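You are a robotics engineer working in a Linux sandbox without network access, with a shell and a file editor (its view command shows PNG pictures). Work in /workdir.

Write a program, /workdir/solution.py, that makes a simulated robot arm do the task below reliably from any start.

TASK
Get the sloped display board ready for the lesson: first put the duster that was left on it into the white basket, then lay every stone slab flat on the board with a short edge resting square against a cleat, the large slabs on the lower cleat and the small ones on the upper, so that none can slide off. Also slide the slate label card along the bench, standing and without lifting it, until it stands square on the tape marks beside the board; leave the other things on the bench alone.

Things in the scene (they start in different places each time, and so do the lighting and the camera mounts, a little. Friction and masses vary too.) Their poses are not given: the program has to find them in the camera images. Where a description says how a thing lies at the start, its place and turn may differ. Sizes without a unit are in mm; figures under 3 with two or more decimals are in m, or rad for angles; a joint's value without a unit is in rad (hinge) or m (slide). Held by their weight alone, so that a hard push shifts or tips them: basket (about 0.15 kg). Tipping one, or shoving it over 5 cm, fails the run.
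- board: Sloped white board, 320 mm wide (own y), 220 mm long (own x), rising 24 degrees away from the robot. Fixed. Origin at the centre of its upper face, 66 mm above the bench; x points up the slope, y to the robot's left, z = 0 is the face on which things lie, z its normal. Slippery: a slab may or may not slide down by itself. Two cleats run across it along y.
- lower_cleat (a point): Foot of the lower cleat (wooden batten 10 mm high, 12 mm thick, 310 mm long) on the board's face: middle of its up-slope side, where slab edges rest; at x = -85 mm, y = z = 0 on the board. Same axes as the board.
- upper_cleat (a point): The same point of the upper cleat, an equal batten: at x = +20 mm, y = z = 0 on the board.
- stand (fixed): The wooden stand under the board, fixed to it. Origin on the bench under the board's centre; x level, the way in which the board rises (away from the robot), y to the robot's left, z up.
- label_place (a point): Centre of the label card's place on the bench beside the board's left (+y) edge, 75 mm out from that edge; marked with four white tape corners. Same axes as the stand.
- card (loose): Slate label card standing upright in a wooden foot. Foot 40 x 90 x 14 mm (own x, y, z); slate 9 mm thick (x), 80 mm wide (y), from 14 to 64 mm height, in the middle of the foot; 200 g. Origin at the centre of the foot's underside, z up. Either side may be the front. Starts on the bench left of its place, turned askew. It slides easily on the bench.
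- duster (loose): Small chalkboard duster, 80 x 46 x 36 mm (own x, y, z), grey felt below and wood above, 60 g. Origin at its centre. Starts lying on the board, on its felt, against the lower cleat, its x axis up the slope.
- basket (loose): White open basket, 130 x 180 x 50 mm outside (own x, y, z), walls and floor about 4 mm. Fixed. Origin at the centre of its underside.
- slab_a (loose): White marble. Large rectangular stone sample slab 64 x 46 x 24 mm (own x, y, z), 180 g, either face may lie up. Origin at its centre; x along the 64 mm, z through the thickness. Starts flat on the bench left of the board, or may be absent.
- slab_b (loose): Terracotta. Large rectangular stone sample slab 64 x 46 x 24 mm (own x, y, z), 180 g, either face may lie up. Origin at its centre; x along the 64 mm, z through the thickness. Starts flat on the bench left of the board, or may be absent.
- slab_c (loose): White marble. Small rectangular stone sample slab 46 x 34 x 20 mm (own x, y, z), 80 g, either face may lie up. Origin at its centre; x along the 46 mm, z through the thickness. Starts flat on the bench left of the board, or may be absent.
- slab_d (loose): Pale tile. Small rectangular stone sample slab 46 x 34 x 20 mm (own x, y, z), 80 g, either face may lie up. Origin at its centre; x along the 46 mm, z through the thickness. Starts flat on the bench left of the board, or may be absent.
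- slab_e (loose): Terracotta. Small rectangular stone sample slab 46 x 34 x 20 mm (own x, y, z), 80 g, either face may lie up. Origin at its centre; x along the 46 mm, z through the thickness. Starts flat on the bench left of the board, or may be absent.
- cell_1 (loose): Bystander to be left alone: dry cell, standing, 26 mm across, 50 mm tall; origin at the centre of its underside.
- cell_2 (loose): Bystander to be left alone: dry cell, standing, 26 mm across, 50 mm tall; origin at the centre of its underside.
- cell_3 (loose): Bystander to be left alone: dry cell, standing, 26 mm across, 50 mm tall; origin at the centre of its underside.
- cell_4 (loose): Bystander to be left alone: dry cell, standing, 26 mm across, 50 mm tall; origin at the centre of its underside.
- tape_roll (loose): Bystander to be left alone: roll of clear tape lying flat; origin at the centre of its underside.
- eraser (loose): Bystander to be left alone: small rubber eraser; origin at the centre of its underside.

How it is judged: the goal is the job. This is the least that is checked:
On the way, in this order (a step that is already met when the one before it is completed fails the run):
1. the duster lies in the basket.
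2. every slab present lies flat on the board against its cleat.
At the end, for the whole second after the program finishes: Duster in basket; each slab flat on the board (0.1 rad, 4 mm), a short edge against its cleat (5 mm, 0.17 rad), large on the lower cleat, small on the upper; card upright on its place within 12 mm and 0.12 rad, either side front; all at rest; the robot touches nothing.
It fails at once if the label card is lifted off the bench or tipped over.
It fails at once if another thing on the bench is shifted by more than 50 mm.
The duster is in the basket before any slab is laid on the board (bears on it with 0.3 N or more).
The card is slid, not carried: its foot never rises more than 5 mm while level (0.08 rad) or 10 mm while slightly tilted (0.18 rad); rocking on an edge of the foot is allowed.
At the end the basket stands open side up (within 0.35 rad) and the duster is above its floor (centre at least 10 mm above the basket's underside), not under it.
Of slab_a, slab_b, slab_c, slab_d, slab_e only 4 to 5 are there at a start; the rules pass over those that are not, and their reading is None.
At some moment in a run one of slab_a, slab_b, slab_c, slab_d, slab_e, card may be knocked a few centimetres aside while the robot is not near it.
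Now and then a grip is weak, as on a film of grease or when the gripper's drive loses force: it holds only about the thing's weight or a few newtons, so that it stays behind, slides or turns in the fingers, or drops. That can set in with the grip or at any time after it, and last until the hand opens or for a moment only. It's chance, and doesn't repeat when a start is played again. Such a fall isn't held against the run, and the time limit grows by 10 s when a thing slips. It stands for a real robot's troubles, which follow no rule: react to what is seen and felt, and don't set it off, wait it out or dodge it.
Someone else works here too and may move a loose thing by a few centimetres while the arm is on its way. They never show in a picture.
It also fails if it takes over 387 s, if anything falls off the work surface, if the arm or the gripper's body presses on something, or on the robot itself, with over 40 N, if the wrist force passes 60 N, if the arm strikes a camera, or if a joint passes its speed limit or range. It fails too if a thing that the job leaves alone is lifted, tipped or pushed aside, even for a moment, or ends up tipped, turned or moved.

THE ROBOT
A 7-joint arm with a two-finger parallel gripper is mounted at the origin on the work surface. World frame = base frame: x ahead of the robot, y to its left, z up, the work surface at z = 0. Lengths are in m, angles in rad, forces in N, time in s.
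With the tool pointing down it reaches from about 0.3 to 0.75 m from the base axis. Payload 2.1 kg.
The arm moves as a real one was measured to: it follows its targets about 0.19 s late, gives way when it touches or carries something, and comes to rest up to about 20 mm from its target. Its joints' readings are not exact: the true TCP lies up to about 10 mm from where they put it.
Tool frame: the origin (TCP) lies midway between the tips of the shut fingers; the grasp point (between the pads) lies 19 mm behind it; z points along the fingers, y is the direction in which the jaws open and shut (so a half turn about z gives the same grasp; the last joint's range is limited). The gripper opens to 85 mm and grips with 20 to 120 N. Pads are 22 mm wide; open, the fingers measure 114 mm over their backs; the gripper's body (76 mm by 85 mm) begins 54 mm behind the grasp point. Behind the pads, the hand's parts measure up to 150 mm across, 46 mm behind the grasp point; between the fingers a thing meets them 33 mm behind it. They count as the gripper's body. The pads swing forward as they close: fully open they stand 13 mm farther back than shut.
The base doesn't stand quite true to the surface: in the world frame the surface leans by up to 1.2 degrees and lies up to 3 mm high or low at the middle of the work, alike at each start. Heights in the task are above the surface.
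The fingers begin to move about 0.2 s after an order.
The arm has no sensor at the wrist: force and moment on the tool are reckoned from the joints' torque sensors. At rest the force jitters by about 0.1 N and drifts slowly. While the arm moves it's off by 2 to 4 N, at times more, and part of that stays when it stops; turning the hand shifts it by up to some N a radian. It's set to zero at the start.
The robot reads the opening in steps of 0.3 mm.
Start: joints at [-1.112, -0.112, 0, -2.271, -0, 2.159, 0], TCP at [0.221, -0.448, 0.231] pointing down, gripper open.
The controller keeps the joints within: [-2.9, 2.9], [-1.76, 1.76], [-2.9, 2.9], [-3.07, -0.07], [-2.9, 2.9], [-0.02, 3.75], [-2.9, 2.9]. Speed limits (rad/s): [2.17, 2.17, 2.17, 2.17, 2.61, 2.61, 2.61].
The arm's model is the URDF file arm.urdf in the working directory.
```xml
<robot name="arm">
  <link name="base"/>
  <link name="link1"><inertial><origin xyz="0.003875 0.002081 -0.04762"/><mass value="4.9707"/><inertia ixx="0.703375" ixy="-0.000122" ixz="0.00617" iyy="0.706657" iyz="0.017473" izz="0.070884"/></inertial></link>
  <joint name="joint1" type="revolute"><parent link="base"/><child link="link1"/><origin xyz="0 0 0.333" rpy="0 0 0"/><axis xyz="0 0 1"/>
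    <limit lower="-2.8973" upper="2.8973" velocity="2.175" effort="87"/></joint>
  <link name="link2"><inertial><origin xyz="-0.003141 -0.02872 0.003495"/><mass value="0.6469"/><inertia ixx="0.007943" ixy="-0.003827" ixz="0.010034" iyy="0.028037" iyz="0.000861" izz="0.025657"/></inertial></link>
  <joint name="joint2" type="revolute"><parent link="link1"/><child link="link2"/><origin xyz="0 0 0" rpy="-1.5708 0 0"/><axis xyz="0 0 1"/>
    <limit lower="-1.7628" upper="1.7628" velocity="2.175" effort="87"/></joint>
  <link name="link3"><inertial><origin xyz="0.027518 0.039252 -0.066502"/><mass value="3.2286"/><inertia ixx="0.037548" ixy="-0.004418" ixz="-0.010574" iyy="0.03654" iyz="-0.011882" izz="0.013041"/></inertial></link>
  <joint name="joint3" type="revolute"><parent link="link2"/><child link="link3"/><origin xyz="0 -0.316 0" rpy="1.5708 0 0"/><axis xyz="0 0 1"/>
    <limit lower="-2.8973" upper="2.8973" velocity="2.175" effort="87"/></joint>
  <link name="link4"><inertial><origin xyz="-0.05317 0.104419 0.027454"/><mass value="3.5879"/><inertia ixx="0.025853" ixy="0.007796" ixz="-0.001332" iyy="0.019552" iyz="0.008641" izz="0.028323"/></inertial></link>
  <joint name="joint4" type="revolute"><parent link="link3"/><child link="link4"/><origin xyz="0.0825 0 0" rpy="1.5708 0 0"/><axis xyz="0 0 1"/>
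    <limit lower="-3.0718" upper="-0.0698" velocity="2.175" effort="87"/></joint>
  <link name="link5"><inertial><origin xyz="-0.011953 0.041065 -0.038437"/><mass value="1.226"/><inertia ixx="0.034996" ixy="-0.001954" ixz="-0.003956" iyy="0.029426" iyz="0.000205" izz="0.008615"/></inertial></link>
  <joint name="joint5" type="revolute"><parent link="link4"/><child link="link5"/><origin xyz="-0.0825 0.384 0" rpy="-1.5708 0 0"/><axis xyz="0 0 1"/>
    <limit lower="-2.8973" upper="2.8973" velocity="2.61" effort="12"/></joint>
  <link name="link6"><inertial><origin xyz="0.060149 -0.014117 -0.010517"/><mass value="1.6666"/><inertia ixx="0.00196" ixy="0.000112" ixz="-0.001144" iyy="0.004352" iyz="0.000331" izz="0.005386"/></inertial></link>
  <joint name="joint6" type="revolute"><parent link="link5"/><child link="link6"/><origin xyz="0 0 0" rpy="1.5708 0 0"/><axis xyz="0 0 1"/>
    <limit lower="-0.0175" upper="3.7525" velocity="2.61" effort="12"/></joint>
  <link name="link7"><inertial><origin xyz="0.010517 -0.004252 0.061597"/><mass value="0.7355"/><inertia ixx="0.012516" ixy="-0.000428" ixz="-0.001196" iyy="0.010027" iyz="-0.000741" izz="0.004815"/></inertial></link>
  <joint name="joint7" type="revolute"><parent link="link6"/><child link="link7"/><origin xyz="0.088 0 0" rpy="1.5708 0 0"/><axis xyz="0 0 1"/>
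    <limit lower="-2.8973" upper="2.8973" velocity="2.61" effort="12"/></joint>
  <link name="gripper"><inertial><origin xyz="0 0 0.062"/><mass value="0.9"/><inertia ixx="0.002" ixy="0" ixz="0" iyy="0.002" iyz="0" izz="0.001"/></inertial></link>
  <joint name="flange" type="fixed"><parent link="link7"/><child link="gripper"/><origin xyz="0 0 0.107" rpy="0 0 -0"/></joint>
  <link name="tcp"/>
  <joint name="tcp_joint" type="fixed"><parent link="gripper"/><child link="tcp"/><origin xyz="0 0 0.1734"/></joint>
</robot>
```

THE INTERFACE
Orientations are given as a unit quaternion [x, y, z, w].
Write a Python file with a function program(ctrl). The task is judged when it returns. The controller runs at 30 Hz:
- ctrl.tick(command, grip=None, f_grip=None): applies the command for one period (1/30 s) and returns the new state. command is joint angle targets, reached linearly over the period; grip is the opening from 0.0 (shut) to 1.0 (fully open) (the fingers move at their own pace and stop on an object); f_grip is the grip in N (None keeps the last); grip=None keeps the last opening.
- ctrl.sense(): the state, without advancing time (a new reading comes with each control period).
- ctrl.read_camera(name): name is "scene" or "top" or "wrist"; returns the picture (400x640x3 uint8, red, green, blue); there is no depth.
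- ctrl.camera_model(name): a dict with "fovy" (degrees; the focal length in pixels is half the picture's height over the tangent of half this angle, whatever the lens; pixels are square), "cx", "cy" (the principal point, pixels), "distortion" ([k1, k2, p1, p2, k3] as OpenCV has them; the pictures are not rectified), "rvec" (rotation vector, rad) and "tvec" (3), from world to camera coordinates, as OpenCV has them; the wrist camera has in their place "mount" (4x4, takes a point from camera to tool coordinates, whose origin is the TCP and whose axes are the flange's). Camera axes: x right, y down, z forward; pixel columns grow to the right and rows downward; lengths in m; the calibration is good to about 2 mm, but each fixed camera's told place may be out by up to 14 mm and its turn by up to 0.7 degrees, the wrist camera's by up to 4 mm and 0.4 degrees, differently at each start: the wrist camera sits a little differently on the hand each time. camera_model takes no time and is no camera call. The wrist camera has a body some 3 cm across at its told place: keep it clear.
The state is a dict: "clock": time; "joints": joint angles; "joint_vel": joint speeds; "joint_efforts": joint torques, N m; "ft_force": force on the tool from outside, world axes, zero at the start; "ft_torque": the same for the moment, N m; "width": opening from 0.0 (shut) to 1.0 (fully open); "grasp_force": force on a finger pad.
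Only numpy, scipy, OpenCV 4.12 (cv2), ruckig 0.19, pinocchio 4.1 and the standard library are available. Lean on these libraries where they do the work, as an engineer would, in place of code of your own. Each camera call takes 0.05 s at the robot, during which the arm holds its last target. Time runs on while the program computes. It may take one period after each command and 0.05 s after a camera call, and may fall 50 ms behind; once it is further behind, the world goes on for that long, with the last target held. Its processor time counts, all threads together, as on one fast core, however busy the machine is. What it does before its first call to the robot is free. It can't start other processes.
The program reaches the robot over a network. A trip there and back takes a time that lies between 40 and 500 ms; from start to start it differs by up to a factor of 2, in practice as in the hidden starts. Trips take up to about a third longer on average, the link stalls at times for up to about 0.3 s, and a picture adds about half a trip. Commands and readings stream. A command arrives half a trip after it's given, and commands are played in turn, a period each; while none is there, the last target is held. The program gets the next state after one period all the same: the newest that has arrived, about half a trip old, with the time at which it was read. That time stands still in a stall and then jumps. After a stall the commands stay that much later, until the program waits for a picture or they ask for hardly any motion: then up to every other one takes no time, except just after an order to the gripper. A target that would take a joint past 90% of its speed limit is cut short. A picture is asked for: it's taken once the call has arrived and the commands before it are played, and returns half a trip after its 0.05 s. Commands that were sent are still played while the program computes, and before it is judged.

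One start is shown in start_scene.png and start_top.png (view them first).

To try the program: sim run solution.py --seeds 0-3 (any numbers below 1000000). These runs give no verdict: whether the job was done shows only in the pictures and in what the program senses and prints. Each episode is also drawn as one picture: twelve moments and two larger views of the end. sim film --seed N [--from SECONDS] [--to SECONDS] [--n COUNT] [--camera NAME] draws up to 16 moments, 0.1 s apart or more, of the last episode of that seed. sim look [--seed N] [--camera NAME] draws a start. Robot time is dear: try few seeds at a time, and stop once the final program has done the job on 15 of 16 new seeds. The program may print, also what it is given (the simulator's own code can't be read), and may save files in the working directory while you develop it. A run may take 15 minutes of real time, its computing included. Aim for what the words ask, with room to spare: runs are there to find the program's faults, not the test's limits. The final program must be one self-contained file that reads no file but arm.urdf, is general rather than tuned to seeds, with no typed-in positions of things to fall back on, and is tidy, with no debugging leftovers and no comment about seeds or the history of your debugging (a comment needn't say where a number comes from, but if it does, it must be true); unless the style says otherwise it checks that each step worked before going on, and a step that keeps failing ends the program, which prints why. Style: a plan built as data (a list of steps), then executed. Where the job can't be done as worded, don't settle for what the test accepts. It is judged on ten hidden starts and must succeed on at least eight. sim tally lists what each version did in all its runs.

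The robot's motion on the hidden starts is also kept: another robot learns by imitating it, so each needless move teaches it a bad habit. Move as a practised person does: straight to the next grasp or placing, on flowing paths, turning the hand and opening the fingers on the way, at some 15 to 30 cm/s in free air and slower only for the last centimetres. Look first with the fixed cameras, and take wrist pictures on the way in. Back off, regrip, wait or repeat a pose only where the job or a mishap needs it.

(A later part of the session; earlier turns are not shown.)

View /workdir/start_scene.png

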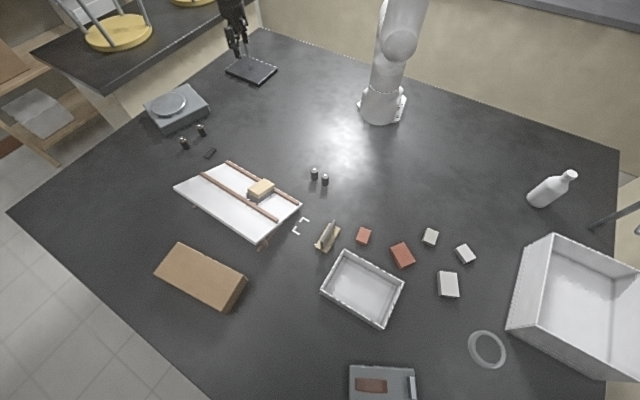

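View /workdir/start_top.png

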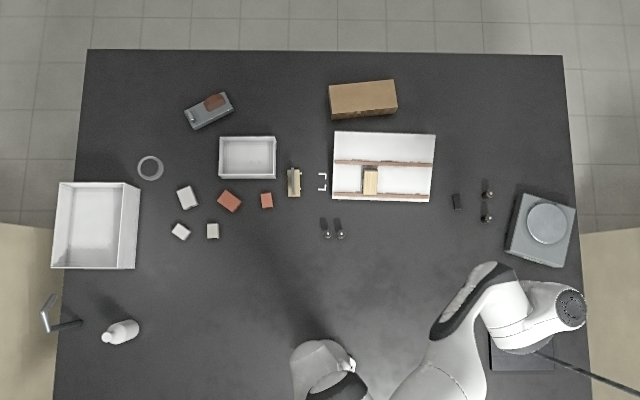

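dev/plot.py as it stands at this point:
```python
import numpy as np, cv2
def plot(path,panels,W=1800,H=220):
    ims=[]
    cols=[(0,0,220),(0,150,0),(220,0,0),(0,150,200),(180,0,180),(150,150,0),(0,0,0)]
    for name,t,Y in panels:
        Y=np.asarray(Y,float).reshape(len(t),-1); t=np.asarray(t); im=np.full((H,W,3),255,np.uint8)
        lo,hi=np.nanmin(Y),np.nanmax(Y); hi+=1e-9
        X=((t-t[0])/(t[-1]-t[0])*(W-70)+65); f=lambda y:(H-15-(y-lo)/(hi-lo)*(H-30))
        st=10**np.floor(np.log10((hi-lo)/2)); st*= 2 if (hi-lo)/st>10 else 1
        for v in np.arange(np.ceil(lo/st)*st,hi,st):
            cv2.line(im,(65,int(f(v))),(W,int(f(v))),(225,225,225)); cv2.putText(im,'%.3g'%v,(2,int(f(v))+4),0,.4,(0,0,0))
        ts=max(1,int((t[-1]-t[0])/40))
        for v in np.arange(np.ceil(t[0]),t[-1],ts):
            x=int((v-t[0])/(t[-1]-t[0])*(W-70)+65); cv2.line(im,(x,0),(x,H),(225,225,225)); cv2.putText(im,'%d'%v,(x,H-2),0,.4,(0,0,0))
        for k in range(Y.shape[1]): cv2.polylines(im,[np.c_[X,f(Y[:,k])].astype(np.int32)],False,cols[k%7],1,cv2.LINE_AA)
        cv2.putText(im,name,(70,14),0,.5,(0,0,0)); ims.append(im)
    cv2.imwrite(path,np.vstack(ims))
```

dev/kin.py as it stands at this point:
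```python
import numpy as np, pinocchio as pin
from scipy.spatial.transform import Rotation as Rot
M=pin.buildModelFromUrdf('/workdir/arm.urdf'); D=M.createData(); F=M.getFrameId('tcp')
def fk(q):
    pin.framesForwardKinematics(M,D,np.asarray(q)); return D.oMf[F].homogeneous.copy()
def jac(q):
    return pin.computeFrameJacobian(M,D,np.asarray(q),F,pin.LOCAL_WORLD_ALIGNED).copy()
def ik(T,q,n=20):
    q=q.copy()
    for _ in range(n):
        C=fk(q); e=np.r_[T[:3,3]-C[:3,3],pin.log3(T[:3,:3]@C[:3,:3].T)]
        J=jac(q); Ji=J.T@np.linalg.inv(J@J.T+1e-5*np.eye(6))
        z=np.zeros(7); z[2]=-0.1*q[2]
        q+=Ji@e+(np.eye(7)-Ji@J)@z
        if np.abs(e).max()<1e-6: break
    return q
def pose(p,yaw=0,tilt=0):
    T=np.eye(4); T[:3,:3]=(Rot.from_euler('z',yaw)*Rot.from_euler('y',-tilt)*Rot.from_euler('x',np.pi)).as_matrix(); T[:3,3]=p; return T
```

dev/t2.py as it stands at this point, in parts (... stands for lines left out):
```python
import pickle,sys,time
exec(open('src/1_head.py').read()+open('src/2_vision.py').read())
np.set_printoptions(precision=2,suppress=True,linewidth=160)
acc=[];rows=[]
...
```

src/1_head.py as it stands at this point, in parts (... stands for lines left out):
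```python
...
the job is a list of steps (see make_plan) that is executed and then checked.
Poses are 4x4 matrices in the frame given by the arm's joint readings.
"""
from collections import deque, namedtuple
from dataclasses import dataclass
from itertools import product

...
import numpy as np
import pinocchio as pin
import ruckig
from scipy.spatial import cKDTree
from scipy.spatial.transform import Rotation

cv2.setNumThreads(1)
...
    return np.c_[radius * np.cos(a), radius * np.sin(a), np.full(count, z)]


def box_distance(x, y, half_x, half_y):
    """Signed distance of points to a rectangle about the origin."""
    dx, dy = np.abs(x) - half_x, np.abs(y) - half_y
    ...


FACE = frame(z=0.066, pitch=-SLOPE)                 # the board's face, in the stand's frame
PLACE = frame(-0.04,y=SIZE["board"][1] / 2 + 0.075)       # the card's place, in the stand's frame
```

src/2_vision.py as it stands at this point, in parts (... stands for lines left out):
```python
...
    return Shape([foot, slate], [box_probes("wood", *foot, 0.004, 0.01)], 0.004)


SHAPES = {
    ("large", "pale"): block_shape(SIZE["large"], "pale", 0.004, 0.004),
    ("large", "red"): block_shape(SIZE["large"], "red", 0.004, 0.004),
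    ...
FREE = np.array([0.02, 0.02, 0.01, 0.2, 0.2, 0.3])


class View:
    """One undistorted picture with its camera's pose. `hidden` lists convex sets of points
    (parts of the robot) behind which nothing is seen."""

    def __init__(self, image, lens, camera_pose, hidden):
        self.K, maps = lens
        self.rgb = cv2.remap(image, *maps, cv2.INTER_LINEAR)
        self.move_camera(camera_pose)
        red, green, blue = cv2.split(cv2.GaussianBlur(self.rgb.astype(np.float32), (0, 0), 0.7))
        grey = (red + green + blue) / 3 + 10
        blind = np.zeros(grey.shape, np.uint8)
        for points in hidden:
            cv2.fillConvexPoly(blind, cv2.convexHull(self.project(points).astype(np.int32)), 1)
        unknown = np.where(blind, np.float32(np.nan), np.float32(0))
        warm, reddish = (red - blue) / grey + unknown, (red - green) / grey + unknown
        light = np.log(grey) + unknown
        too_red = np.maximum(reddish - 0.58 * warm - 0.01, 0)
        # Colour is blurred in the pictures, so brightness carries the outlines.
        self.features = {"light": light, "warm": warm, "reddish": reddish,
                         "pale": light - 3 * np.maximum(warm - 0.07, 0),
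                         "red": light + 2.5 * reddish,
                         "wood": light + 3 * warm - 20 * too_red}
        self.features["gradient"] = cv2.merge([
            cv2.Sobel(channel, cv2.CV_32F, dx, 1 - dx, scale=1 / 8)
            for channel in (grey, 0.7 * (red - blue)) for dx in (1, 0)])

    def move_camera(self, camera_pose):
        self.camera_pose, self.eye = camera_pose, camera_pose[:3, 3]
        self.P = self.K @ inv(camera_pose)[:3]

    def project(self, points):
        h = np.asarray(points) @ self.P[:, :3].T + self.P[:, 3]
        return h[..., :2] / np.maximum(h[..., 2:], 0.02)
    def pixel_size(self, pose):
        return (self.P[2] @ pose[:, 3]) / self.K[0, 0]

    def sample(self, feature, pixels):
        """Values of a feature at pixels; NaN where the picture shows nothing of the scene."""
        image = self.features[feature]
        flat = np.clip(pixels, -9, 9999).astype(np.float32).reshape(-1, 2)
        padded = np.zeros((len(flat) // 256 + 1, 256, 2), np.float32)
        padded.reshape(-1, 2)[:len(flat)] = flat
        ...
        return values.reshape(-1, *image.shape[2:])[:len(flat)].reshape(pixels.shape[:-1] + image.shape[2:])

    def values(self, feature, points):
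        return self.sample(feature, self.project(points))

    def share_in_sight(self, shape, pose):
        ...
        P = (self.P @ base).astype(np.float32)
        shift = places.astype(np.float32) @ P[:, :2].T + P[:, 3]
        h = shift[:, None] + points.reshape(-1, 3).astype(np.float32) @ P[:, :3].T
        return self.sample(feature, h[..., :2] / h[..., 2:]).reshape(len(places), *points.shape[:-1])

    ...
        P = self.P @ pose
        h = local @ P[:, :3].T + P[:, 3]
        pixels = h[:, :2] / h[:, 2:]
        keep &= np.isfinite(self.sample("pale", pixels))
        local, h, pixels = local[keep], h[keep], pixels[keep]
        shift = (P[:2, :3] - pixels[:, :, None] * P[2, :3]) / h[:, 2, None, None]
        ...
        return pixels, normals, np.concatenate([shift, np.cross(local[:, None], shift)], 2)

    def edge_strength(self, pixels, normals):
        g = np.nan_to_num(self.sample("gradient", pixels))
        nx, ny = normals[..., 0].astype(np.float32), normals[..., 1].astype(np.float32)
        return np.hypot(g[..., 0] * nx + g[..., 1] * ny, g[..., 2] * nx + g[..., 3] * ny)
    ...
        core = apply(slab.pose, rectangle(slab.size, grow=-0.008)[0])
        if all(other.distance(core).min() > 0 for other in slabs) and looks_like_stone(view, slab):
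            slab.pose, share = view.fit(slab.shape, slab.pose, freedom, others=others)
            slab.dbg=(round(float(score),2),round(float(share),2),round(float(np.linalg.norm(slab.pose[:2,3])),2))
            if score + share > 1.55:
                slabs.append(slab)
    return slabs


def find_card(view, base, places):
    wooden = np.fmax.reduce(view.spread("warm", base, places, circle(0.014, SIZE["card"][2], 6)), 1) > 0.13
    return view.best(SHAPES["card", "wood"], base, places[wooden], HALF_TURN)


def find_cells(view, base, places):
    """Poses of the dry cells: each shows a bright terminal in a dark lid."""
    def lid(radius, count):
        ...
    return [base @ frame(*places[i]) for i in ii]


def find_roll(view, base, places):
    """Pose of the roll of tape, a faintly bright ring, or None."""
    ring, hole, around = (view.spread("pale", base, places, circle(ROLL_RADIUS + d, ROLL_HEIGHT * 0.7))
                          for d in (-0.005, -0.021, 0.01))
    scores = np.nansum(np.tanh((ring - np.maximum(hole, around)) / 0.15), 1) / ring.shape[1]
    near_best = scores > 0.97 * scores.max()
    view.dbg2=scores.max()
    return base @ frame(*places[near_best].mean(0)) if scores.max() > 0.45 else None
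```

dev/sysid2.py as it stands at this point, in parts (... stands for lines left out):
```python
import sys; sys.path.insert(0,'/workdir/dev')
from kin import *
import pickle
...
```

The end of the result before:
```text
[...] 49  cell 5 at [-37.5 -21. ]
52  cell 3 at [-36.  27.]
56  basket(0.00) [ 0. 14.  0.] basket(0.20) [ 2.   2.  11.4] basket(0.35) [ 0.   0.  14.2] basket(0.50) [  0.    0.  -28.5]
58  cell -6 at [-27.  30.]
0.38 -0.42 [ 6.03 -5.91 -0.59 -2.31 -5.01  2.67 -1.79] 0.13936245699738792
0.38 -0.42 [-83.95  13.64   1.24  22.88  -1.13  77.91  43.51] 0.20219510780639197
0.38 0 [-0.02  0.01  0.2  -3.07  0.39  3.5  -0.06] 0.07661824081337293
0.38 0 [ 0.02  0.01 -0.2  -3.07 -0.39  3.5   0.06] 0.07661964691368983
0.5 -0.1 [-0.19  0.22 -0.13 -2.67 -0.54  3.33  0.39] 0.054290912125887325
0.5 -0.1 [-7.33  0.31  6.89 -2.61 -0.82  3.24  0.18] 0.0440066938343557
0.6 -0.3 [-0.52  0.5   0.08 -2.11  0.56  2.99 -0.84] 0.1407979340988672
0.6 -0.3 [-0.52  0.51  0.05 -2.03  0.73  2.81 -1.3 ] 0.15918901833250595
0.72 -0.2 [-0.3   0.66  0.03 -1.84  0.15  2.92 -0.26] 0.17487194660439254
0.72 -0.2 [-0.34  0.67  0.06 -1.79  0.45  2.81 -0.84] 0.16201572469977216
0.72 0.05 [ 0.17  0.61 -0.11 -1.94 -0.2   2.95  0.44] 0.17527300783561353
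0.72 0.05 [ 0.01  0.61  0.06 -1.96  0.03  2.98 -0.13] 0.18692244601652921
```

```bash
cd /workdir; python3 - <<'E'
p='src/1_head.py'; s=open(p).read()
s=s[:s.index('PLACE = frame')]+'''FLIP = frame(roll=np.pi)                            # tool frame <-> hand frame (z up, away from the fingers)


'''
s=s.replace('from collections import deque, namedtuple\n','from collections import namedtuple\nfrom copy import copy\n').replace('from scipy.spatial import cKDTree\n','')
s=s.replace('''def box_distance(''','''def corners(T, size):
    return apply(T, grid(*np.outer(size / 2, (-1, 1))))


def flat(places):
    return np.c_[places, np.zeros(len(places))]


def box_distance(''')
open(p,'w').write(s)

p='src/2_vision.py'; s=open(p).read()
s=s.replace('''SHAPES = {''','''def marks_shape():
    """Four corners of 5 mm tape around a 48 x 100 mm field."""
    strips = []
    for sx, sy in product((-1, 1), repeat=2):
        strips += [(frame(sx * 0.0265, sy * 0.0425, -0.0005), np.array([0.005, 0.025, 0.001])),
                   (frame(sx * 0.0190, sy * 0.0525, -0.0005), np.array([0.020, 0.005, 0.001]))]
    points, normals = rectangle((0.053, 0.105), step=0.005)
    taped = (np.abs(points[:, 0]) > 0.011) & (np.abs(points[:, 1]) > 0.032)
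    points, normals = points[taped], normals[taped]
    beside = np.vstack([points + 0.007 * normals, points - 0.007 * normals * (np.abs(points) < [0.02, 0.046, 1])
                        .any(1, keepdims=True)])
    return Shape(strips, [Probes("pale", np.vstack([points, points]), beside, beside)], 0.004)


SHAPES = {
    ("marks", "pale"): marks_shape(),''').replace('''points - 0.007 * normals * (np.abs(points) < [0.02, 0.046, 1])
                        .any(1, keepdims=True)])''','''points - 0.007 * normals])''')
a=s.index('class View:'); b=s.index('    def project(')
s=s[:a]+'''class View:
    """One undistorted picture with its camera's pose."""

    def __init__(self, image, lens, camera_pose):
        self.K, maps = lens
        self.eye, self.P = camera_pose[:3, 3], self.K @ inv(camera_pose)[:3]
        self.rgb = cv2.remap(image, *maps, cv2.INTER_LINEAR)
        red, green, blue = cv2.split(cv2.GaussianBlur(self.rgb.astype(np.float32), (0, 0), 0.7))
        grey = (red + green + blue) / 3 + 10
        light, warm, reddish = np.log(grey), (red - blue) / grey, (red - green) / grey
        # Colour is blurred in the pictures, so brightness carries the outlines.
        self.features = {"light": light, "warm": warm, "reddish": reddish,
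                         "pale": light - 3 * np.maximum(warm - 0.07, 0),
                         "red": light + 2.5 * reddish,
                         "wood": light + 3 * warm - 20 * np.maximum(reddish - 0.58 * warm - 0.01, 0)}
        self.gradient = cv2.merge([cv2.Sobel(channel, cv2.CV_32F, dx, 1 - dx, scale=1 / 8)
                                   for channel in (grey, 0.7 * (red - blue)) for dx in (1, 0)])

    def without(self, hulls):
        """The same view, blind (NaN) behind each convex set of points."""
        blind = np.zeros(self.rgb.shape[:2], np.float32)
        for points in hulls:
            cv2.fillConvexPoly(blind, cv2.convexHull(np.rint(self.project(points)).astype(np.int32)), 1)
        blind[blind > 0] = np.nan
        view = copy(self)
        view.features = {name: image + blind for name, image in self.features.items()}
        return view

'''+s[b:]
s=s.replace('''    def sample(self, feature, pixels):
        """Values of a feature at pixels; NaN where the picture shows nothing of the scene."""
        image = self.features[feature]
''','''    @staticmethod
    def sample(image, pixels):
        """Values of an image at any array of pixels; NaN outside it."""
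''').replace("flat = np.clip","listed = np.clip").replace("len(flat)","len(listed)").replace("] = flat","] = listed")
s=s.replace('self.sample(feature,','self.sample(self.features[feature],').replace('self.sample("pale", pixels)','self.sample(self.features["light"], pixels)').replace('self.sample("gradient"','self.sample(self.gradient')
s=s.replace("            slab.dbg=(round(float(score),2),round(float(share),2),round(float(np.linalg.norm(slab.pose[:2,3])),2))\n","")
s=s.replace("    view.dbg2=scores.max()\n","")
s=s.replace("scores.max() > 0.45 else None","scores.max() > 0.7 else None")
a=s.index('def find_cells'); b=s.index('def find_roll')
s=s[:a]+'''def find_cells(view, base, places, terminal):
    """Poses of the dry cells: each shows a bright terminal (tested out to that radius) in a dark lid."""
    def lid(radius, count):
        return view.spread("light", base, places, circle(radius, CELL_HEIGHT, count))

    places = places[lid(0, 1)[:, 0] - lid(0.0085, 2).max(1) > 0.1]
    scores = np.nan_to_num(lid(terminal, 6).min(1) - lid(0.0075, 14).max(1))
    return [base @ frame(*places[i]) for i in strongest(places, scores, 0.14, 0.02)]


'''+s[b:]
open(p,'w').write(s)
E
cat > src/3_arm.py <<'E'
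# ---------------------------------------------------------------- the arm

# The arm behaves like a soft spring with joint friction; these figures were fitted to its logged motion.
JOINT_STIFFNESS = np.array([49, 37, 52, 32, 42, 33, 14.0])
JOINT_DAMPING = np.array([7.0, 7.1, 5.7, 7.4, 5.3, 3.0, 1.6])
TOOL_STIFFNESS = np.repeat([280, 11.0], 3)
TOOL_DAMPING = np.repeat([30, 1.8], 3)
JOINT_FRICTION = np.array([0.75, 1.1, 0.85, 0.89, 0.78, 1.1, 0.455])
TORQUE_BIAS = np.array([-0.125, -0.37, 0.085, -0.4, 0.17, -0.224, 0.06])
UNCOMPENSATED_GRAVITY, UNCOMPENSATED_WEIGHT = 0.019, 0.75

FAST, APPROACH, SLIDING, GENTLE = 0.28, 0.16, 0.10, 0.045       # m/s
TURN_RADIUS = 0.22                                              # path length counted per radian
FORCE_LIMIT = 25.0

# A straight piece of path to a hand pose. It starts when `blend` metres of the one before are left.
# Over it, the force that the hand exerts changes to `push`.
Leg = namedtuple("Leg", "pose speed blend push", defaults=(FAST, 0.0, (0, 0, 0)))


def tip_setback(opening):
    """How far behind the TCP the finger tips stand at an opening."""
    link = 0.057
    return link - np.sqrt(link ** 2 - (opening / 2 - 0.005) ** 2)


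def progress(length, speed):
    """Share of a path that is covered after each period, from rest to rest."""
    request, profile = ruckig.InputParameter(1), ruckig.Trajectory(1)
    request.current_position, request.target_position = [0.0], [max(length, 1e-3)]
    request.max_velocity, request.max_acceleration, request.max_jerk = [speed], [0.7], [3.5]
    ruckig.Ruckig(1).calculate(request, profile)
    times = np.linspace(0, profile.duration, int(profile.duration / DT) + 2)
    return np.array([profile.at_time(t)[0][0] for t in times]) / max(length, 1e-3)


def pose_vector(T, near):
    """x, y, z, yaw, pitch, roll of a pose, with the yaw within half a turn of that of `near`."""
    roll, pitch, yaw = pin.rpy.matrixToRpy(T[:3, :3])
    return np.r_[T[:3, 3], near[3] + wrap(yaw - near[3], 2 * np.pi), pitch, roll]


class Arm:
    """Streams smooth hand paths, with the arm's lag, sag and friction fed forward."""

    def __init__(self, ctrl, model):
        self.ctrl, self.model, self.data = ctrl, model, model.createData()
        self.tcp = model.getFrameId("tcp")
        self.state = ctrl.sense()
        self.q = np.array(self.state["joints"])     # where the arm is meant to be
        self.command = self.q.copy()
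        self.push = np.zeros(3)
        self.grip, self.grip_force = 1.0, 60.0
        self.weight = 0.0                           # of what is carried
        self.held_width = None
        self.trip = 0.3                             # there and back over the network

    def hand_at(self, q):
        pin.framesForwardKinematics(self.model, self.data, q)
        return self.data.oMf[self.tcp].homogeneous @ FLIP

    def jacobian(self, q):
        return pin.computeFrameJacobian(self.model, self.data, q, self.tcp, pin.LOCAL_WORLD_ALIGNED)

    @property
    def hand(self):
        return self.hand_at(np.array(self.state["joints"]))

    @property
    def aim(self):
        return self.hand_at(self.q)

    @property
    def opening(self):
        return self.state["width"] * MAX_OPENING

    def solve(self, goal, q):
        """Joints for a hand pose close to that of `q`; the elbow drifts upright as the hand moves."""
        low, high = self.model.lowerPositionLimit + 0.06, self.model.upperPositionLimit - 0.06
        scale = np.repeat([1.0, 0.3], 3)
        for _ in range(3):
            now = self.hand_at(q)
            error = scale * np.r_[goal[:3, 3] - now[:3, 3], pin.log3(goal[:3, :3] @ now[:3, :3].T)]
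            J = scale[:, None] * self.jacobian(q)
            drift = -5 * np.linalg.norm(error) * q * [0, 0, 1, 0, 0.3, 0, 0]
            q = q + drift + J.T @ np.linalg.solve(J @ J.T + 2e-4 * np.eye(6), error - J @ drift)
            q = np.clip(q, low, high)
        return q

    def targets(self, joints, pushes):
        """Commands that make the arm follow a joint path while exerting the given forces."""
        speed = np.gradient(np.vstack([joints[:1], joints, joints[-1:]]), DT, axis=0)[1:-1]
        acceleration = np.gradient(speed, DT, axis=0)
        sliding = np.tanh(gaussian_filter1d(speed, 1.5, axis=0, mode="constant") / 0.012)
        torques = gaussian_filter1d(sliding, 1.0, axis=0, mode="constant") * JOINT_FRICTION + TORQUE_BIAS
        commands = []
        for q, v, a, torque, push in zip(joints, speed, acceleration, torques, pushes):
            J = self.jacobian(q)
            gravity = pin.computeGeneralizedGravity(self.model, self.data, q).copy()
            torque = torque + pin.rnea(self.model, self.data, q, v, a) - (1 - UNCOMPENSATED_GRAVITY) * gravity
            torque += JOINT_DAMPING * v + J.T @ (TOOL_DAMPING * (J @ v))
            torque += J[:3].T @ (push + [0, 0, UNCOMPENSATED_WEIGHT + self.weight])
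            commands.append(q + np.linalg.solve(np.diag(JOINT_STIFFNESS) + (J.T * TOOL_STIFFNESS) @ J, torque))
        return np.array(commands)

    def tick(self, command):
        limit = 0.8 * self.model.velocityLimit * DT
        self.command = self.command + np.clip(command - self.command, -limit, limit)
        self.command = np.clip(self.command, self.model.lowerPositionLimit + 0.02,
                               self.model.upperPositionLimit - 0.02)
        self.state = self.ctrl.tick(self.command, self.grip, self.grip_force)

    def follow(self, poses, pushes, regrip=None):
        """Stream a list of hand poses; stop if the load is lost or the hand meets hard resistance.
        `regrip` is an opening that the fingers take once a third of the path is behind."""
        joints = [self.q]
        for pose in poses:
            joints.append(self.solve(pose, joints[-1]))
        if np.linalg.norm(self.hand_at(joints[-1])[:3, 3] - poses[-1][:3, 3]) > 0.008:
            raise StepFailed("the place is out of reach")
        joints, pushes = np.array(joints + joints[-1:] * 2), np.vstack([self.push, pushes, pushes[[-1, -1]]])
        haste = (np.abs(np.diff(joints, axis=0)) / (0.55 * self.model.velocityLimit * DT)).max()
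        if haste > 1:
            ticks = np.linspace(0, len(joints) - 1, int(len(joints) * haste) + 1)
            joints, pushes = (CubicSpline(range(len(x)), x)(ticks) for x in (joints, pushes))
        force_before = np.array(self.state["ft_force"])
        for i, command in enumerate(self.targets(joints, pushes)[1:], 1):
            if regrip is not None and i > len(joints) / 3:
                self.grip = min(regrip / MAX_OPENING, 1.0)
            self.q, self.push = joints[i], pushes[i]
            self.tick(command)
            if self.held_width is not None and self.opening < self.held_width - 0.006:
                self.brake(joints[i:])
                raise StepFailed("it slipped out of the fingers")
            if np.linalg.norm(self.state["ft_force"] - force_before) > FORCE_LIMIT:
                self.yield_to_contact()
                raise StepFailed("the hand met resistance")

    def brake(self, joints):
        """Come to rest along what is left of a joint path."""
        self.held_width, self.weight = None, 0.0
        ticks = np.minimum(np.cumsum(np.linspace(1, 0, 12)), len(joints) - 1)
        joints = np.array([np.interp(ticks, range(len(joints)), joint) for joint in joints.T]).T
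        for command in self.targets(joints, np.zeros((len(joints), 3))):
            self.tick(command)
        self.q, self.push = joints[-1], np.zeros(3)

    def move(self, *legs, regrip=None):
        """Run through the legs in one flowing motion."""
        start = last = np.r_[pose_vector(self.aim, np.zeros(6)), self.push]
        pieces, begin = [], 0
        for leg in legs:
            goal = np.r_[pose_vector(leg.pose, last), leg.push]
            change = goal - last
            length = max(np.linalg.norm(change[:3]), TURN_RADIUS * np.linalg.norm(change[3:6]))
            if pieces:
                earlier, share, _, earlier_length = pieces[-1]
                begin = earlier + np.argmax((1 - share) * earlier_length <= leg.blend + 1e-9)
            pieces.append((begin, progress(length, leg.speed), change, length))
            last = goal
        ticks = np.arange(1, max(begin + len(share) for begin, share, _, _ in pieces))
        path = start + sum(np.outer(share[np.clip(ticks - begin, 0, len(share) - 1)], change)
                           for begin, share, change, _ in pieces)
        self.follow([frame(*row[:6]) for row in path], path[:, 6:], regrip)

    def hold(self, seconds):
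        for _ in range(int(np.ceil(seconds / DT))):
            self.tick(self.command)

    def wait_until(self, done, timeout):
        for _ in range(int(timeout / DT)):
            if done():
                return True
            self.tick(self.command)
        return done()

    def settle(self):
        """Wait until the readings show the end of the motion that was sent."""
        self.hold(self.trip)
        self.wait_until(lambda: np.abs(self.state["joint_vel"]).max() < 0.03, 1.0)

    def yield_to_contact(self):
        """Take the arm's present place as its aim, so that it stops pressing."""
        self.q, self.push = np.array(self.state["joints"]), np.zeros(3)
        goal, start = self.targets(np.array([self.q] * 2), np.zeros((2, 3)))[-1], self.command
        for share in np.linspace(0.2, 1, 5):
            self.tick(start + share * (goal - start))

    def close(self, width, tolerance=0.004):
        """Shut the fingers and confirm that they hold something of the given width."""
        self.grip = 0.0
        self.hold(0.3)
        recent = []

        def stopped():
            recent.append(self.opening)
            still = len(recent) > 3 and np.ptp(recent[-3:]) < 5e-4
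            return still and (self.state["grasp_force"] > 0.5 or self.opening < 0.001)

        self.wait_until(stopped, 1.5 + self.trip)
        if abs(self.opening - width) > tolerance:
            raise StepFailed(f"the fingers closed to {self.opening * 1e3:.0f} mm, not {width * 1e3:.0f} mm")
        self.held_width = self.opening

    def release(self, opening):
        """Stop pressing and open the fingers."""
        self.grip, self.held_width, self.weight = min(opening / MAX_OPENING, 1.0), None, 0.0
        self.yield_to_contact()
        self.hold(0.2)

    def gripper_hulls(self):
        """Convex parts of the gripper, as points, that block the wrist camera's view."""
        half, back = self.opening / 2, tip_setback(self.opening)
        hulls = [grid((-0.04, 0.04), (-0.045, 0.045), (0.094, 0.11))]
        for side in (-1, 1):
            pad = grid((-0.014, 0.014), (half - 0.003, half + 0.013), (back - 0.002, back + 0.04))
            knuckle = grid((-0.022, 0.022), (half - 0.001, half + 0.038), (back + 0.043, back + 0.05))
            root = grid((-0.022, 0.022), (0.003, 0.07), (0.1,))
            hulls += [pad * [1, side, 1], np.vstack([knuckle, root]) * [1, side, 1]]
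        hand = self.hand
        return [apply(hand, points) for points in hulls]

    def body_hulls(self):
        """Convex parts of the whole arm, as points, that block a fixed camera's view."""
        tip = self.hand[:3, 3]
        spine = [np.zeros(3)] + [self.data.oMi[i].translation.copy() for i in (2, 4, 5, 7)] + [tip]
        ball = np.vstack([circle(0.085), [[0, 0, 0.05]]])
        return [np.vstack([a + ball, b + ball]) for a, b in zip(spine, spine[1:])]


E
cat > src/4_scene.py <<'E'
# ---------------------------------------------------------------- what is where

class Scene:
    """The things' poses, kept up to date from the pictures."""

    def __init__(self, ctrl, arm):
        self.ctrl, self.arm = ctrl, arm
        top, wrist = ctrl.camera_model("top"), ctrl.camera_model("wrist")
        self.lenses = {"top": make_lens(top), "wrist": make_lens(wrist)}
        self.top_pose = inv(pin.SE3(pin.exp3(np.ravel(top["rvec"])), np.ravel(top["tvec"])).homogeneous)
        self.mount = FLIP @ np.asarray(wrist["mount"])
        self.bench, self.heights = np.eye(4), []
        self.board, self.basket = Thing("board", "pale", np.eye(4)), Thing("basket", "pale", np.eye(4))
        self.duster, self.card = Thing("duster", "wood", np.eye(4)), Thing("card", "wood", np.eye(4))
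        self.marks = np.eye(4)                      # in the stand's frame
        self.slabs, self.cells, self.roll = [], [], None
        self.board_measured = False

    @property
    def face(self):
        return self.board.pose @ FACE

    @property
    def place(self):
        return self.board.pose @ self.marks

    def picture(self, name):
        arm, before = self.arm, self.arm.state["clock"]
        image = self.ctrl.read_camera(name)
        arm.state = self.ctrl.sense()
        arm.trip += 0.3 * (np.clip((arm.state["clock"] - before - 0.05) / 1.4, 0.05, 0.7) - arm.trip)
        if name == "top":
            return View(image, self.lenses[name], self.top_pose).without(arm.body_hulls())
        return View(image, self.lenses[name], arm.hand @ self.mount).without(arm.gripper_hulls())

    def bench_only(self, view):
        return view.without([corners(T, size + 0.004) for T, size in self.board.boxes[:1] + self.basket.boxes])

    def note_height(self, pose):
        """Refit the bench's plane with one more measured point of it."""
        self.heights.append(pose[:3, 3].copy())
        points = np.array(self.heights)
        middle = points[:, :2].mean(0)
        A = np.vstack([np.c_[np.ones(len(points)), points[:, :2] - middle] / 0.002, np.eye(3)[1:] / 0.012])
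        z, dx, dy = np.linalg.lstsq(A, np.r_[points[:, 2] / 0.002, 0, 0], rcond=None)[0]
        self.bench = frame(z=z - middle @ [dx, dy], pitch=-dx, roll=dy)

    def on_bench(self, pose):
        """The nearest pose that stands on the bench's plane."""
        local = inv(self.bench) @ pose
        return self.bench @ frame(*local[:2, 3], yaw=yaw_of(local))

    def around(self, pose, radius, step):
        """Places on the bench's plane near a pose."""
        offsets = grid(span(radius, step), span(radius, step))
        return apply(inv(self.bench), pose[:3, 3])[:2] + offsets[np.linalg.norm(offsets, axis=1) < radius]

    def clear_of(self, places, things, margin):
        points = apply(self.bench, flat(places))
        return places[np.min([thing.distance(points) for thing in things], 0) > margin]

    def on_board(self, thing):
        return self.board.distance(thing.pose[:3, 3]) < 0 and (inv(self.face) @ thing.pose)[2, 3] > -0.012

    def in_basket(self, thing):
        return self.basket.distance(thing.pose[:3, 3]) < -0.005

    def others(self, *things):
        return [t for t in (self.board, self.basket, self.duster, self.card, *self.slabs) if t not in things]

    def boxes_but(self, *things):
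        return [box for thing in self.others(self.basket, *things) for box in thing.boxes]

    # -- with the top camera

    @staticmethod
    def within_reach(step):
        places = grid(np.arange(0.15, 0.8, step), np.arange(-0.7, 0.7, step))
        radius = np.linalg.norm(places, axis=1)
        return places[(radius > 0.28) & (radius < 0.8)]

    def survey(self):
        """Find everything in one picture from above."""
        view, board, basket = self.picture("top"), self.board, self.basket
        places = self.within_reach(0.008)
        upper_part = view.spread("pale", self.bench, places, apply(FACE, [[0.06, 0, 0]]))[:, 0]
        bright = places[upper_part > np.nanmedian(upper_part) + 0.3]
        self.locate(view, board, self.bench, bright, span(0.35, 0.07), LYING)
        places = standing_out(view, "pale", self.bench, self.clear_of(places, [board], 0.04), 0.03, 0.04, 0.14)
        self.locate(view, basket, self.bench, places, span(1.5, 0.1), LYING)
        self.locate_duster_on_board(view)

        view = self.bench_only(view)
        beside_board = grid(span(0.1, 0.001), [SIZE["board"][1] / 2 + 0.075])
        pose, score = view.without([]).best(SHAPES["marks", "pale"], board.pose, beside_board, [0.0])
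        self.marks, self.marks_score = inv(board.pose) @ pose, score
        places = self.within_reach(0.004)
        places = places[apply(inv(board.pose), flat(places))[:, 1] > 0]
        self.slabs = find_slabs(view, self.bench, places, LYING)
        self.locate(view, self.card, self.bench, wooden(view, self.bench, places), HALF_TURN, LYING)
        self.roll = find_roll(view, self.bench, self.within_reach(0.005))
        self.cells = find_cells(view, self.bench, self.cell_places(self.place), 0.0008)

    def cell_places(self, pose):
        return self.clear_of(self.around(pose, 0.25, 0.0015), self.others(self.duster), 0.006)

    def locate(self, view, thing, base, places, yaws, freedom):
        """Search for a thing at the places on the plane `base` and fit its pose."""
        pose, score = view.best(thing.shape, base, places, yaws)
        pose, share = view.fit(thing.shape, pose, freedom, 0.006, 0.08, self.boxes_but(thing, self.board))
        if score < 0.45 or score + share < 1.05:
            raise StepFailed(f"the {thing.kind} is not in sight")
        thing.pose = pose

    def locate_duster_on_board(self, view):
        places = grid(span(0.1, 0.005), span(0.15, 0.005))
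        places = places[view.spread("warm", self.face, places, circle(0.014, SIZE["duster"][2], 6)).min(1) > 0.13]
        self.locate(view, self.duster, self.face, places, HALF_TURN, LYING)

    # -- with the wrist camera

    def update_board(self, view):
        """Refit the board. The first time, carry the correction over to all that the top camera found."""
        board, old = self.board, self.board.pose
        if self.board_measured:
            pose, share = view.fit(board.shape, old, NEARLY_LEVEL, 0.004, 0.0, self.boxes_but(board))
            if share > 0.5:
                board.pose = pose
            return
        places = grid(span(0.04, 0.004), span(0.04, 0.004))
        pose, _ = max((view.best(board.shape, old @ frame(z=z), places, [0.0]) for z in span(0.012, 0.012)),
                      key=lambda result: result[1])
        for reach in (0.008, 0.003):
            pose, share = view.fit(board.shape, pose, NEARLY_LEVEL, reach, 0.02)
        if share < 0.5:
            raise StepFailed("the wrist camera does not see the board")
        self.note_height(pose)
        shift = self.on_bench(pose) @ inv(old)
        for thing in self.others(board):
            thing.pose = shift @ thing.pose
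        self.cells = [shift @ cell for cell in self.cells]
        self.roll = None if self.roll is None else shift @ self.roll
        self.top_pose, board.pose, self.board_measured = shift @ self.top_pose, pose, True

    def refind(self, view, thing, radius, yaws):
        """Find a thing on the bench again, near where it was."""
        places = self.around(thing.pose, radius, 0.004 if thing is self.card else 0.006)
        if thing is self.card:
            view = self.bench_only(view)
            places = wooden(view, self.bench, places)
        self.locate(view, thing, self.bench, places, yaw_of(thing.pose) + yaws, LYING_HEIGHT_FREE)

    def update_neighbours(self, view, pose, radius):
        """Refresh whatever on the bench near a pose is well in sight."""
        for thing in (self.basket, self.card):
            if thing.distance(pose[:3, 3]) < radius and view.share_in_sight(thing.shape, thing.pose) > 0.65:
                with suppress(StepFailed):
                    self.refind(view, thing, 0.05, span(0.3, 0.1) if thing is self.basket else HALF_TURN)
        view = self.bench_only(view)
        if self.roll is not None and gap(self.roll, pose) < radius:
            roll = find_roll(view, self.bench, self.around(self.roll, 0.03, 0.002))
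            self.roll = self.roll if roll is None else roll
        if gap(self.place, pose) < 0.3:
            self.update_cells(view)

    def update_cells(self, view):
        seen = find_cells(view, self.bench, self.cell_places(self.place), 0.002)
        unseen = [cell for cell in self.cells if all(gap(cell, new) > 0.02 for new in seen)
                  and not np.isfinite(view.values("light", apply(cell, circle(0.022, CELL_HEIGHT)))).all()]
        self.cells = seen + unseen

    def match_slabs(self, found):
        """Give known slabs the poses of those found; returns the slabs that were seen."""
        pairs = [(gap(slab.pose, new.pose), i, j)
                 for (i, slab), (j, new) in product(enumerate(self.slabs), enumerate(found))
                 if (slab.kind, slab.colour) == (new.kind, new.colour) and not self.on_board(slab)]
        seen, used = [], set()
        for distance, i, j in sorted(pairs):
            if self.slabs[i] not in seen and j not in used and distance < 0.1:
                self.slabs[i].pose = found[j].pose
                seen.append(self.slabs[i])
                used.add(j)
        return seen

    def update_slabs_near(self, view, pose, radius):
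        places = self.around(pose, radius, 0.004)
        return self.match_slabs(find_slabs(self.bench_only(view), self.bench, places, LYING_HEIGHT_FREE))

    # -- as obstacles

    def rims(self, *ignored):
        """Points along the upper outlines of everything but the ignored things."""
        points = [apply(cell, circle(CELL_RADIUS, CELL_HEIGHT, 24)) for cell in self.cells]
        if self.roll is not None:
            points.append(apply(self.roll, circle(ROLL_RADIUS, ROLL_HEIGHT, 60)))
        for thing in self.others(*ignored):
            points += [apply(T, rectangle(size, size[2] / 2, step=0.004)[0]) for T, size in thing.boxes]
        return np.vstack(points)


def finger_room(hand, opening, points):
    """Least level distance between the points and the open gripper; negative where they collide."""
    x, y, z = apply(inv(hand), points).T
    z = z - tip_setback(opening)
    inner = np.where(z < 0.045, opening / 2, 0)
    outer = opening / 2 + np.interp(z, (0, 0.035, 0.065), (0.011, 0.015, 0.036))
    half_x = np.interp(z, (0.035, 0.045, 0.07), (0.011, 0.02, 0.04))
    level = box_distance(x, np.abs(y) - (inner + outer) / 2, half_x, (outer - inner) / 2)
    return np.maximum(level, -z - 0.003).min(initial=1.0)


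E
python3 - <<'E'
p='/workdir/src/2_vision.py'; s=open(p).read()
a=s.index('def find_card'); b=s.index('def find_cells')
s=s[:a]+'''def wooden(view, base, places):
    """The places near which there is something of the colour of the card's foot."""
    return places[np.fmax.reduce(view.spread("warm", base, places, circle(0.014, SIZE["card"][2], 6)), 1) > 0.13]


'''+s[b:]
open(p,'w').write(s)
p='/workdir/src/1_head.py'; s=open(p).read()
s=s.replace('from copy','from contextlib import suppress\nfrom copy').replace('from scipy.spatial.transform','from scipy.interpolate import CubicSpline\nfrom scipy.ndimage import gaussian_filter1d\nfrom scipy.spatial.transform')
open(p,'w').write(s)
E
cat > src/5_steps.py <<'E'
# ---------------------------------------------------------------- the steps

LEAN = np.radians(12)       # slabs are taken with the hand leaning by half the board's slope
TIP_HEIGHT = {"large": 0.008, "small": 0.007, "duster": 0.014}
WEIGHT = {"large": 1.8, "small": 0.8, "duster": 0.6}
SLOTS = {"large": (-0.05, 0.05), "small": (-0.085, 0.0, 0.085)}
HOVER = 0.085


def raised(pose, height):
    return frame(z=height) @ pose


class Job:
    def __init__(self, ctrl, model):
        self.arm = Arm(ctrl, model)
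        self.scene = Scene(ctrl, self.arm)

    def travel(self, goal, opening=None, hang=0.0):
        """Rise as far as the things on the way demand, and cross to the goal."""
        here = self.arm.aim
        line = np.linspace(here[:2, 3], goal[:2, 3], 30)
        rims = self.scene.rims(self.carried)
        near = np.linalg.norm(rims[:, None, :2] - line, axis=2).min(1) < 0.07
        height = rims[near, 2].max(initial=0.03) + hang + 0.025
        legs, blend = [], 0.0
        if here[2, 3] < height:
            legs.append(Leg(raised(here, height - here[2, 3])))
            blend = max(height - here[2, 3] - 0.035, 0.01)
        if goal[2, 3] < height and gap(here, goal) > 0.08:
            legs += [Leg(raised(goal, height - goal[2, 3]), FAST, blend), Leg(goal, APPROACH, 0.07)]
        else:
            legs.append(Leg(goal, FAST, blend))
        self.arm.move(*legs, regrip=opening)

    carried = None

    def grasp_for(self, thing):
        """The hand pose across the thing's short side with most room, its opening, and that room."""
        scene, width = self.scene, thing.size[1]
        pose = thing.pose
        if abs(wrap(yaw_of(pose) - yaw_of(scene.board.pose), 2 * np.pi)) > np.pi / 2:
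            pose = pose @ frame(yaw=np.pi)
        rims = scene.rims(thing)
        rims = rims[np.linalg.norm(rims[:, :2] - pose[:2, 3], axis=1) < 0.12]
        leans = [lean for lean in LEAN * np.array([1, 0.67, 0.33])
                 if np.linalg.norm(apply(pose @ frame(pitch=lean), [0, 0, 0.28])[:2]) < 0.745]
        lean = leans[0] if leans else 0.0
        options = []
        for margin, along in product((0.012, 0.009, 0.006), (0, -0.005, 0.005, -0.009, 0.009)):
            hand = pose @ frame(along, 0, TIP_HEIGHT[thing.kind] - tip_setback(width), pitch=lean)
            room = min(finger_room(hand, width + 2 * margin, rims), margin)
            options.append((room - 0.15 * abs(along), room, hand, width + 2 * margin))
        _, room, hand, opening = max(options, key=lambda option: option[0])
        return hand, opening, room

    def take(self, thing, hand, opening):
        """Go down on a thing, grip it, and return its pose in the hand."""
        arm = self.arm
        arm.grip = opening / MAX_OPENING
        arm.move(Leg(raised(hand, 0.035), APPROACH), Leg(hand, 0.09, 0.02))
        arm.close(thing.size[1])
        arm.weight, self.carried = WEIGHT[thing.kind], thing
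        held = inv(arm.hand) @ thing.pose
        if held[0, 0] < 0:
            held = held @ frame(yaw=np.pi)
        return frame(held[0, 3], 0, held[2, 3], pitch=pin.rpy.matrixToRpy(held[:3, :3])[1])

    def stow_duster(self):
        arm, scene, duster = self.arm, self.scene, self.scene.duster
        hand, opening, _ = self.grasp_for(duster)
        self.travel(raised(hand, 0.11), opening)
        view = scene.picture("wrist")
        scene.update_board(view)
        scene.locate_duster_on_board(view)
        scene.update_cells(scene.bench_only(view))
        hand, opening, _ = self.grasp_for(duster)
        held = self.take(duster, hand, opening)

        def over_basket():
            basket = scene.basket.pose
            level = basket @ frame(z=0.006, yaw=wrap(yaw_of(arm.aim) - yaw_of(basket)) * 0) @ inv(held)
            return level

        self.travel(raised(over_basket(), 0.085), hang=0.02)
        view = scene.picture("wrist")
        arm.move(Leg(raised(over_basket(), 0.03), APPROACH), Leg(over_basket(), 0.08, 0.02))
        arm.settle()
        duster.pose = arm.hand @ held
        arm.release(duster.size[1] + 0.02)
        self.carried = None
        scene.picture("wrist")

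    def lay_slab(self, slab, y):
        arm, scene = self.arm, self.scene
        hand, opening, _ = self.grasp_for(slab)
        self.travel(raised(hand, HOVER), opening)
        view = scene.picture("wrist")
        if slab not in scene.update_slabs_near(view, slab.pose, 0.12):
            raise StepFailed("the slab is not in sight")
        scene.note_height(slab.pose)
        scene.update_neighbours(view, slab.pose, 0.11)
        hand, opening, _ = self.grasp_for(slab)
        held = self.take(slab, hand, opening)

        def at(up_slope, above):
            return scene.face @ frame(CLEAT_X[slab.kind] + slab.size[0] / 2 + up_slope, y, above) @ inv(held)

        self.travel(at(0.015, 0.055), hang=0.02)
        view = scene.picture("wrist")
        scene.update_board(view)
        down, inward = -scene.face[:3, 0], -scene.face[:3, 2]
        arm.move(Leg(at(0.013, 0.012), APPROACH),
                 Leg(at(0.011, -0.002), GENTLE, 0.008, 3.5 * inward),
                 Leg(at(-0.005, -0.002), GENTLE, 0.002, 3.5 * inward + 4 * down))
        arm.settle()
        slab.pose = arm.hand @ held
        print('  seated', np.round((inv(at(0, 0)@held) @ slab.pose)[:3, 3] * 1e3, 1), np.round(pin.rpy.matrixToRpy((inv(scene.face)@slab.pose)[:3,:3]),3))
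        arm.release(slab.size[1] + 0.022)
        self.carried = None
        scene.picture("wrist")


def program(ctrl):
    job = Job(ctrl, pin.buildModelFromUrdf("arm.urdf"))
    job.scene.survey()
    job.stow_duster()
    slots = {k: list(v) for k, v in SLOTS.items()}
    for slab in job.scene.slabs:
        job.lay_slab(slab, slots[slab.kind].pop(0))
    job.travel(job.scene.board.pose @ frame(0.03, 0.08, 0.25), 0.085)
    job.scene.picture("wrist")
    job.scene.picture("top")
E
cat > dev/harness.py <<'E'

# ======== development harness (not part of the solution)
import pickle as _pk, traceback as _tb, os as _os, time as _time
_L=dict(ticks=[],pics=[],fits=[],ev=[])
_program=program
_tick=Arm.tick
def _t(self,c):
    _tick(self,c); _L['ticks'].append((self.q.copy(),self.command.copy(),self.state,self.grip))
Arm.tick=_t
_pic=Scene.picture
def _p(self,n):
    v=_pic(self,n); v.idx=len(_L['pics']); _L['scene']=self
    _L['pics'].append(dict(n=n,rgb=v.rgb,P=v.P,K=v.K,eye=v.eye,state=self.arm.state,mask=np.isnan(v.features['light']),hand=self.arm.hand,aim=self.arm.aim,tick=len(_L['ticks']),
      things=[(t.kind,t.colour,t.pose.copy()) for t in self.others()],cells=list(self.cells),bench=self.bench.copy()))
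    return v
Scene.picture=_p
_fit=View.fit
def _f(self,shape,guess,freedom,*a,**k):
    r=_fit(self,shape,guess,freedom,*a,**k)
    key=[k_ for k_,s_ in SHAPES.items() if s_ is shape][0]
    _L['fits'].append((self.idx,key,guess,r[0],r[1],k.get('others',a[2] if len(a)>2 else ()))); return r
View.fit=_f
def program(ctrl):
    try: _program(ctrl)
    except Exception: print(_tb.format_exc()[-1500:])
    sc=_L.pop('scene'); _L['cells']=sc.cells; _L['place']=sc.place; _L['roll']=sc.roll; _L['heights']=sc.heights
    _L['end']=[ctrl.read_camera(n) for n in ('top','scene','wrist')]
    _pk.dump(_L,open('/workdir/data/run_%s.pkl'%_TAG,'wb'))
E
cat > dev/run.sh <<'E'
#!/bin/bash
# usage: run.sh seed [extra harness file]
cd /workdir; cat src/[1-5]_*.py > solution.py
f=dev/tmp_$1.py; (cat solution.py; echo "_TAG='$1'"; cat dev/harness.py $2) > $f
sim run $f --seeds $1; rm $f
E
chmod +x dev/run.sh
cat > dev/show.py <<'E'
import pickle,sys; sys.path[:0]=['/workdir','/workdir/dev']
from solution import *; from plot import plot; import kin
np.set_printoptions(precision=1,suppress=True,linewidth=170)
L=pickle.load(open(f'/workdir/data/run_{sys.argv[1]}.pkl','rb'))
def mk(p):
    v=View.__new__(View); I=np.mgrid[:400,:640].astype(np.float32)
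    Tc=inv(np.vstack([inv(p['K'])@p['P'],[0,0,0,1]])); v.__init__(p['rgb'],(p['K'],(I[1],I[0])),Tc)
    v.features={k:np.where(p['mask'],np.float32(np.nan),x) for k,x in v.features.items()}; return v
if __name__=='__main__':
  sel=eval(sys.argv[2]) if len(sys.argv)>2 else range(len(L['pics'])); f=1 if len(sel)>4 else 1.5; ims=[]
  for i in sel:
    p=L['pics'][i]; v=mk(p); im=p['rgb'][:,:,::-1].copy(); cs,_=cv2.findContours(p['mask'].astype(np.uint8),cv2.RETR_LIST,cv2.CHAIN_APPROX_NONE); cv2.drawContours(im,cs,-1,(120,60,0),1)
    im=cv2.resize(im,None,fx=f,fy=f,interpolation=cv2.INTER_CUBIC); txt=''
    for idx,key,g,pose,sh,oth in L['fits']:
        if idx!=i: continue
        px,_,_=v.visible_edges(SHAPES[key],pose,oth); d=inv(g)@pose; txt+=f' {key[0]}:{sh:.2f}{d[:3,3]*1e3}'
        for q in px: cv2.circle(im,tuple((((q+.5)*f-.5)*8).astype(int)),5,(0,255,0) if sh>.5 else (0,0,255),-1,cv2.LINE_AA,3)
    nxt=L['pics'][i+1]['cells'] if i+1<len(L['pics']) else L['cells']
    for c in nxt:
        for q in v.project(apply(c,circle(.013,.05))): cv2.circle(im,tuple((np.clip(q,-99,9999)*f).astype(int)),1,(0,255,255),-1)
    print(i,'%.1f'%p['state']['clock'],'err',(p['hand']-p['aim'])[:3,3]*1e3,txt)
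    cv2.putText(im,'%d t=%.1f'%(i,p['state']['clock']),(5,20),0,.6,(0,255,0),2); ims.append(im)
  n=3 if f==1 else 2; ims+=[ims[0]*0]*(-len(ims)%n)
  for k in range(0,len(ims),12): cv2.imwrite(f'/workdir/pics/v{k//12}.png',np.vstack([np.hstack(ims[i:i+n]) for i in range(k,min(k+12,len(ims)),n)]))
  T=L['ticks']; t=np.array([x[2]['clock'] for x in T]); P=np.array([kin.fk(x[2]['joints'])[:3,3] for x in T]); R=np.array([kin.fk(x[0])[:3,3] for x in T])
  sp=[np.linalg.norm(kin.jac(x[2]['joints'])[:3]@x[2]['joint_vel']) for x in T]
  plot('/workdir/pics/p.png',[('p',t,np.c_[P,R]),('speed',t,sp),('q',t,[x[2]['joints'] for x in T]),('F',t,[x[2]['ft_force'] for x in T]),('w',t,[[x[2]['width']*85,x[2]['grasp_force']] for x in T])])
  print('heights',np.array(L['heights']).T*1e3)
E
time dev/run.sh 0; python3 dev/show.py 0
```

```text
seed 0: ran (31.89 s, 0.46 s of it while the program computed)
  peaks (forces smoothed over 0.04 s; joint_speed as a share of its limit): {'wrist_N': 9.18, 'joint_speed': 0.49}
  printed:
      seated [-10.8  -2.1  -7. ] [ 0.002  0.007 -0.007]
    Traceback (most recent call last):
      File "/workdir/dev/tmp_0.py", line 1055, in program
        try: _program(ctrl)
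             ~~~~~~~~^^^^^^
      File "/workdir/dev/tmp_0.py", line 1027, in program
        job.lay_slab(slab, slots[slab.kind].pop(0))
        ~~~~~~~~~~~~^^^^^^^^^^^^^^^^^^^^^^^^^^^^^^^
      File "/workdir/dev/tmp_0.py", line 997, in lay_slab
        raise StepFailed("the slab is not in sight")
    program.StepFailed: the slab is not in sight
seed 0 drawn, picture: /workdir/pics/film_66_0.png
1 run
0 0.3 err [-0. -0.  0.]  board:0.89[-2.9 -4.8 -0. ] basket:0.93[-1.4 -3.5  0. ] duster:0.80[-1.5 -2.9  0. ] small:0.89[-1.8 -1.1  0. ] large:0.90[ 0.4  1.4 -0. ] small:0.85[ 1.6 -2.2  0. ] large:0.84[ 1.3 -1.9 -0. ] small:0.98[ 2.8 -0.1 -0. ] large:0.69[ 0.8  3.4 -0. ] small:0.43[0.4 8.7 0. ] card:0.87[0.3 0.8 0. ]
1 3.5 err [-0.5  0.7 -2. ]  board:0.87[1.1 3.5 1.6] board:0.87[ 0.   0.1 -0.1] duster:0.52[3.1 2.5 0. ]
2 9.0 err [ 1.8 -0.8  0.5] 
3 11.4 err [ 0. -0.  0.] 
4 14.3 err [ 1.4 -0.8 -0.2]  small:0.85[ 1.7  0.  -2.3] small:0.96[6.  2.1 2.1]
5 20.9 err [-0.6 -2.8  0.1]  board:0.76[-4.  -1.9 -0. ]
6 23.8 err [-0.2  0.  -0.1] 
7 28.9 err [ 1.4  1.4 -0.5]  small:0.72[1.6 0.4 3.9] small:0.99[-3.3  2.4 -4. ] small:0.49[ 2.3 -3.1 -1.4]
heights [[ 638.3  472.1]
 [-297.5  400.2]
 [   1.5    3.7]]

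real	0m33.651s
user	0m0.032s
sys	0m0.011s
```

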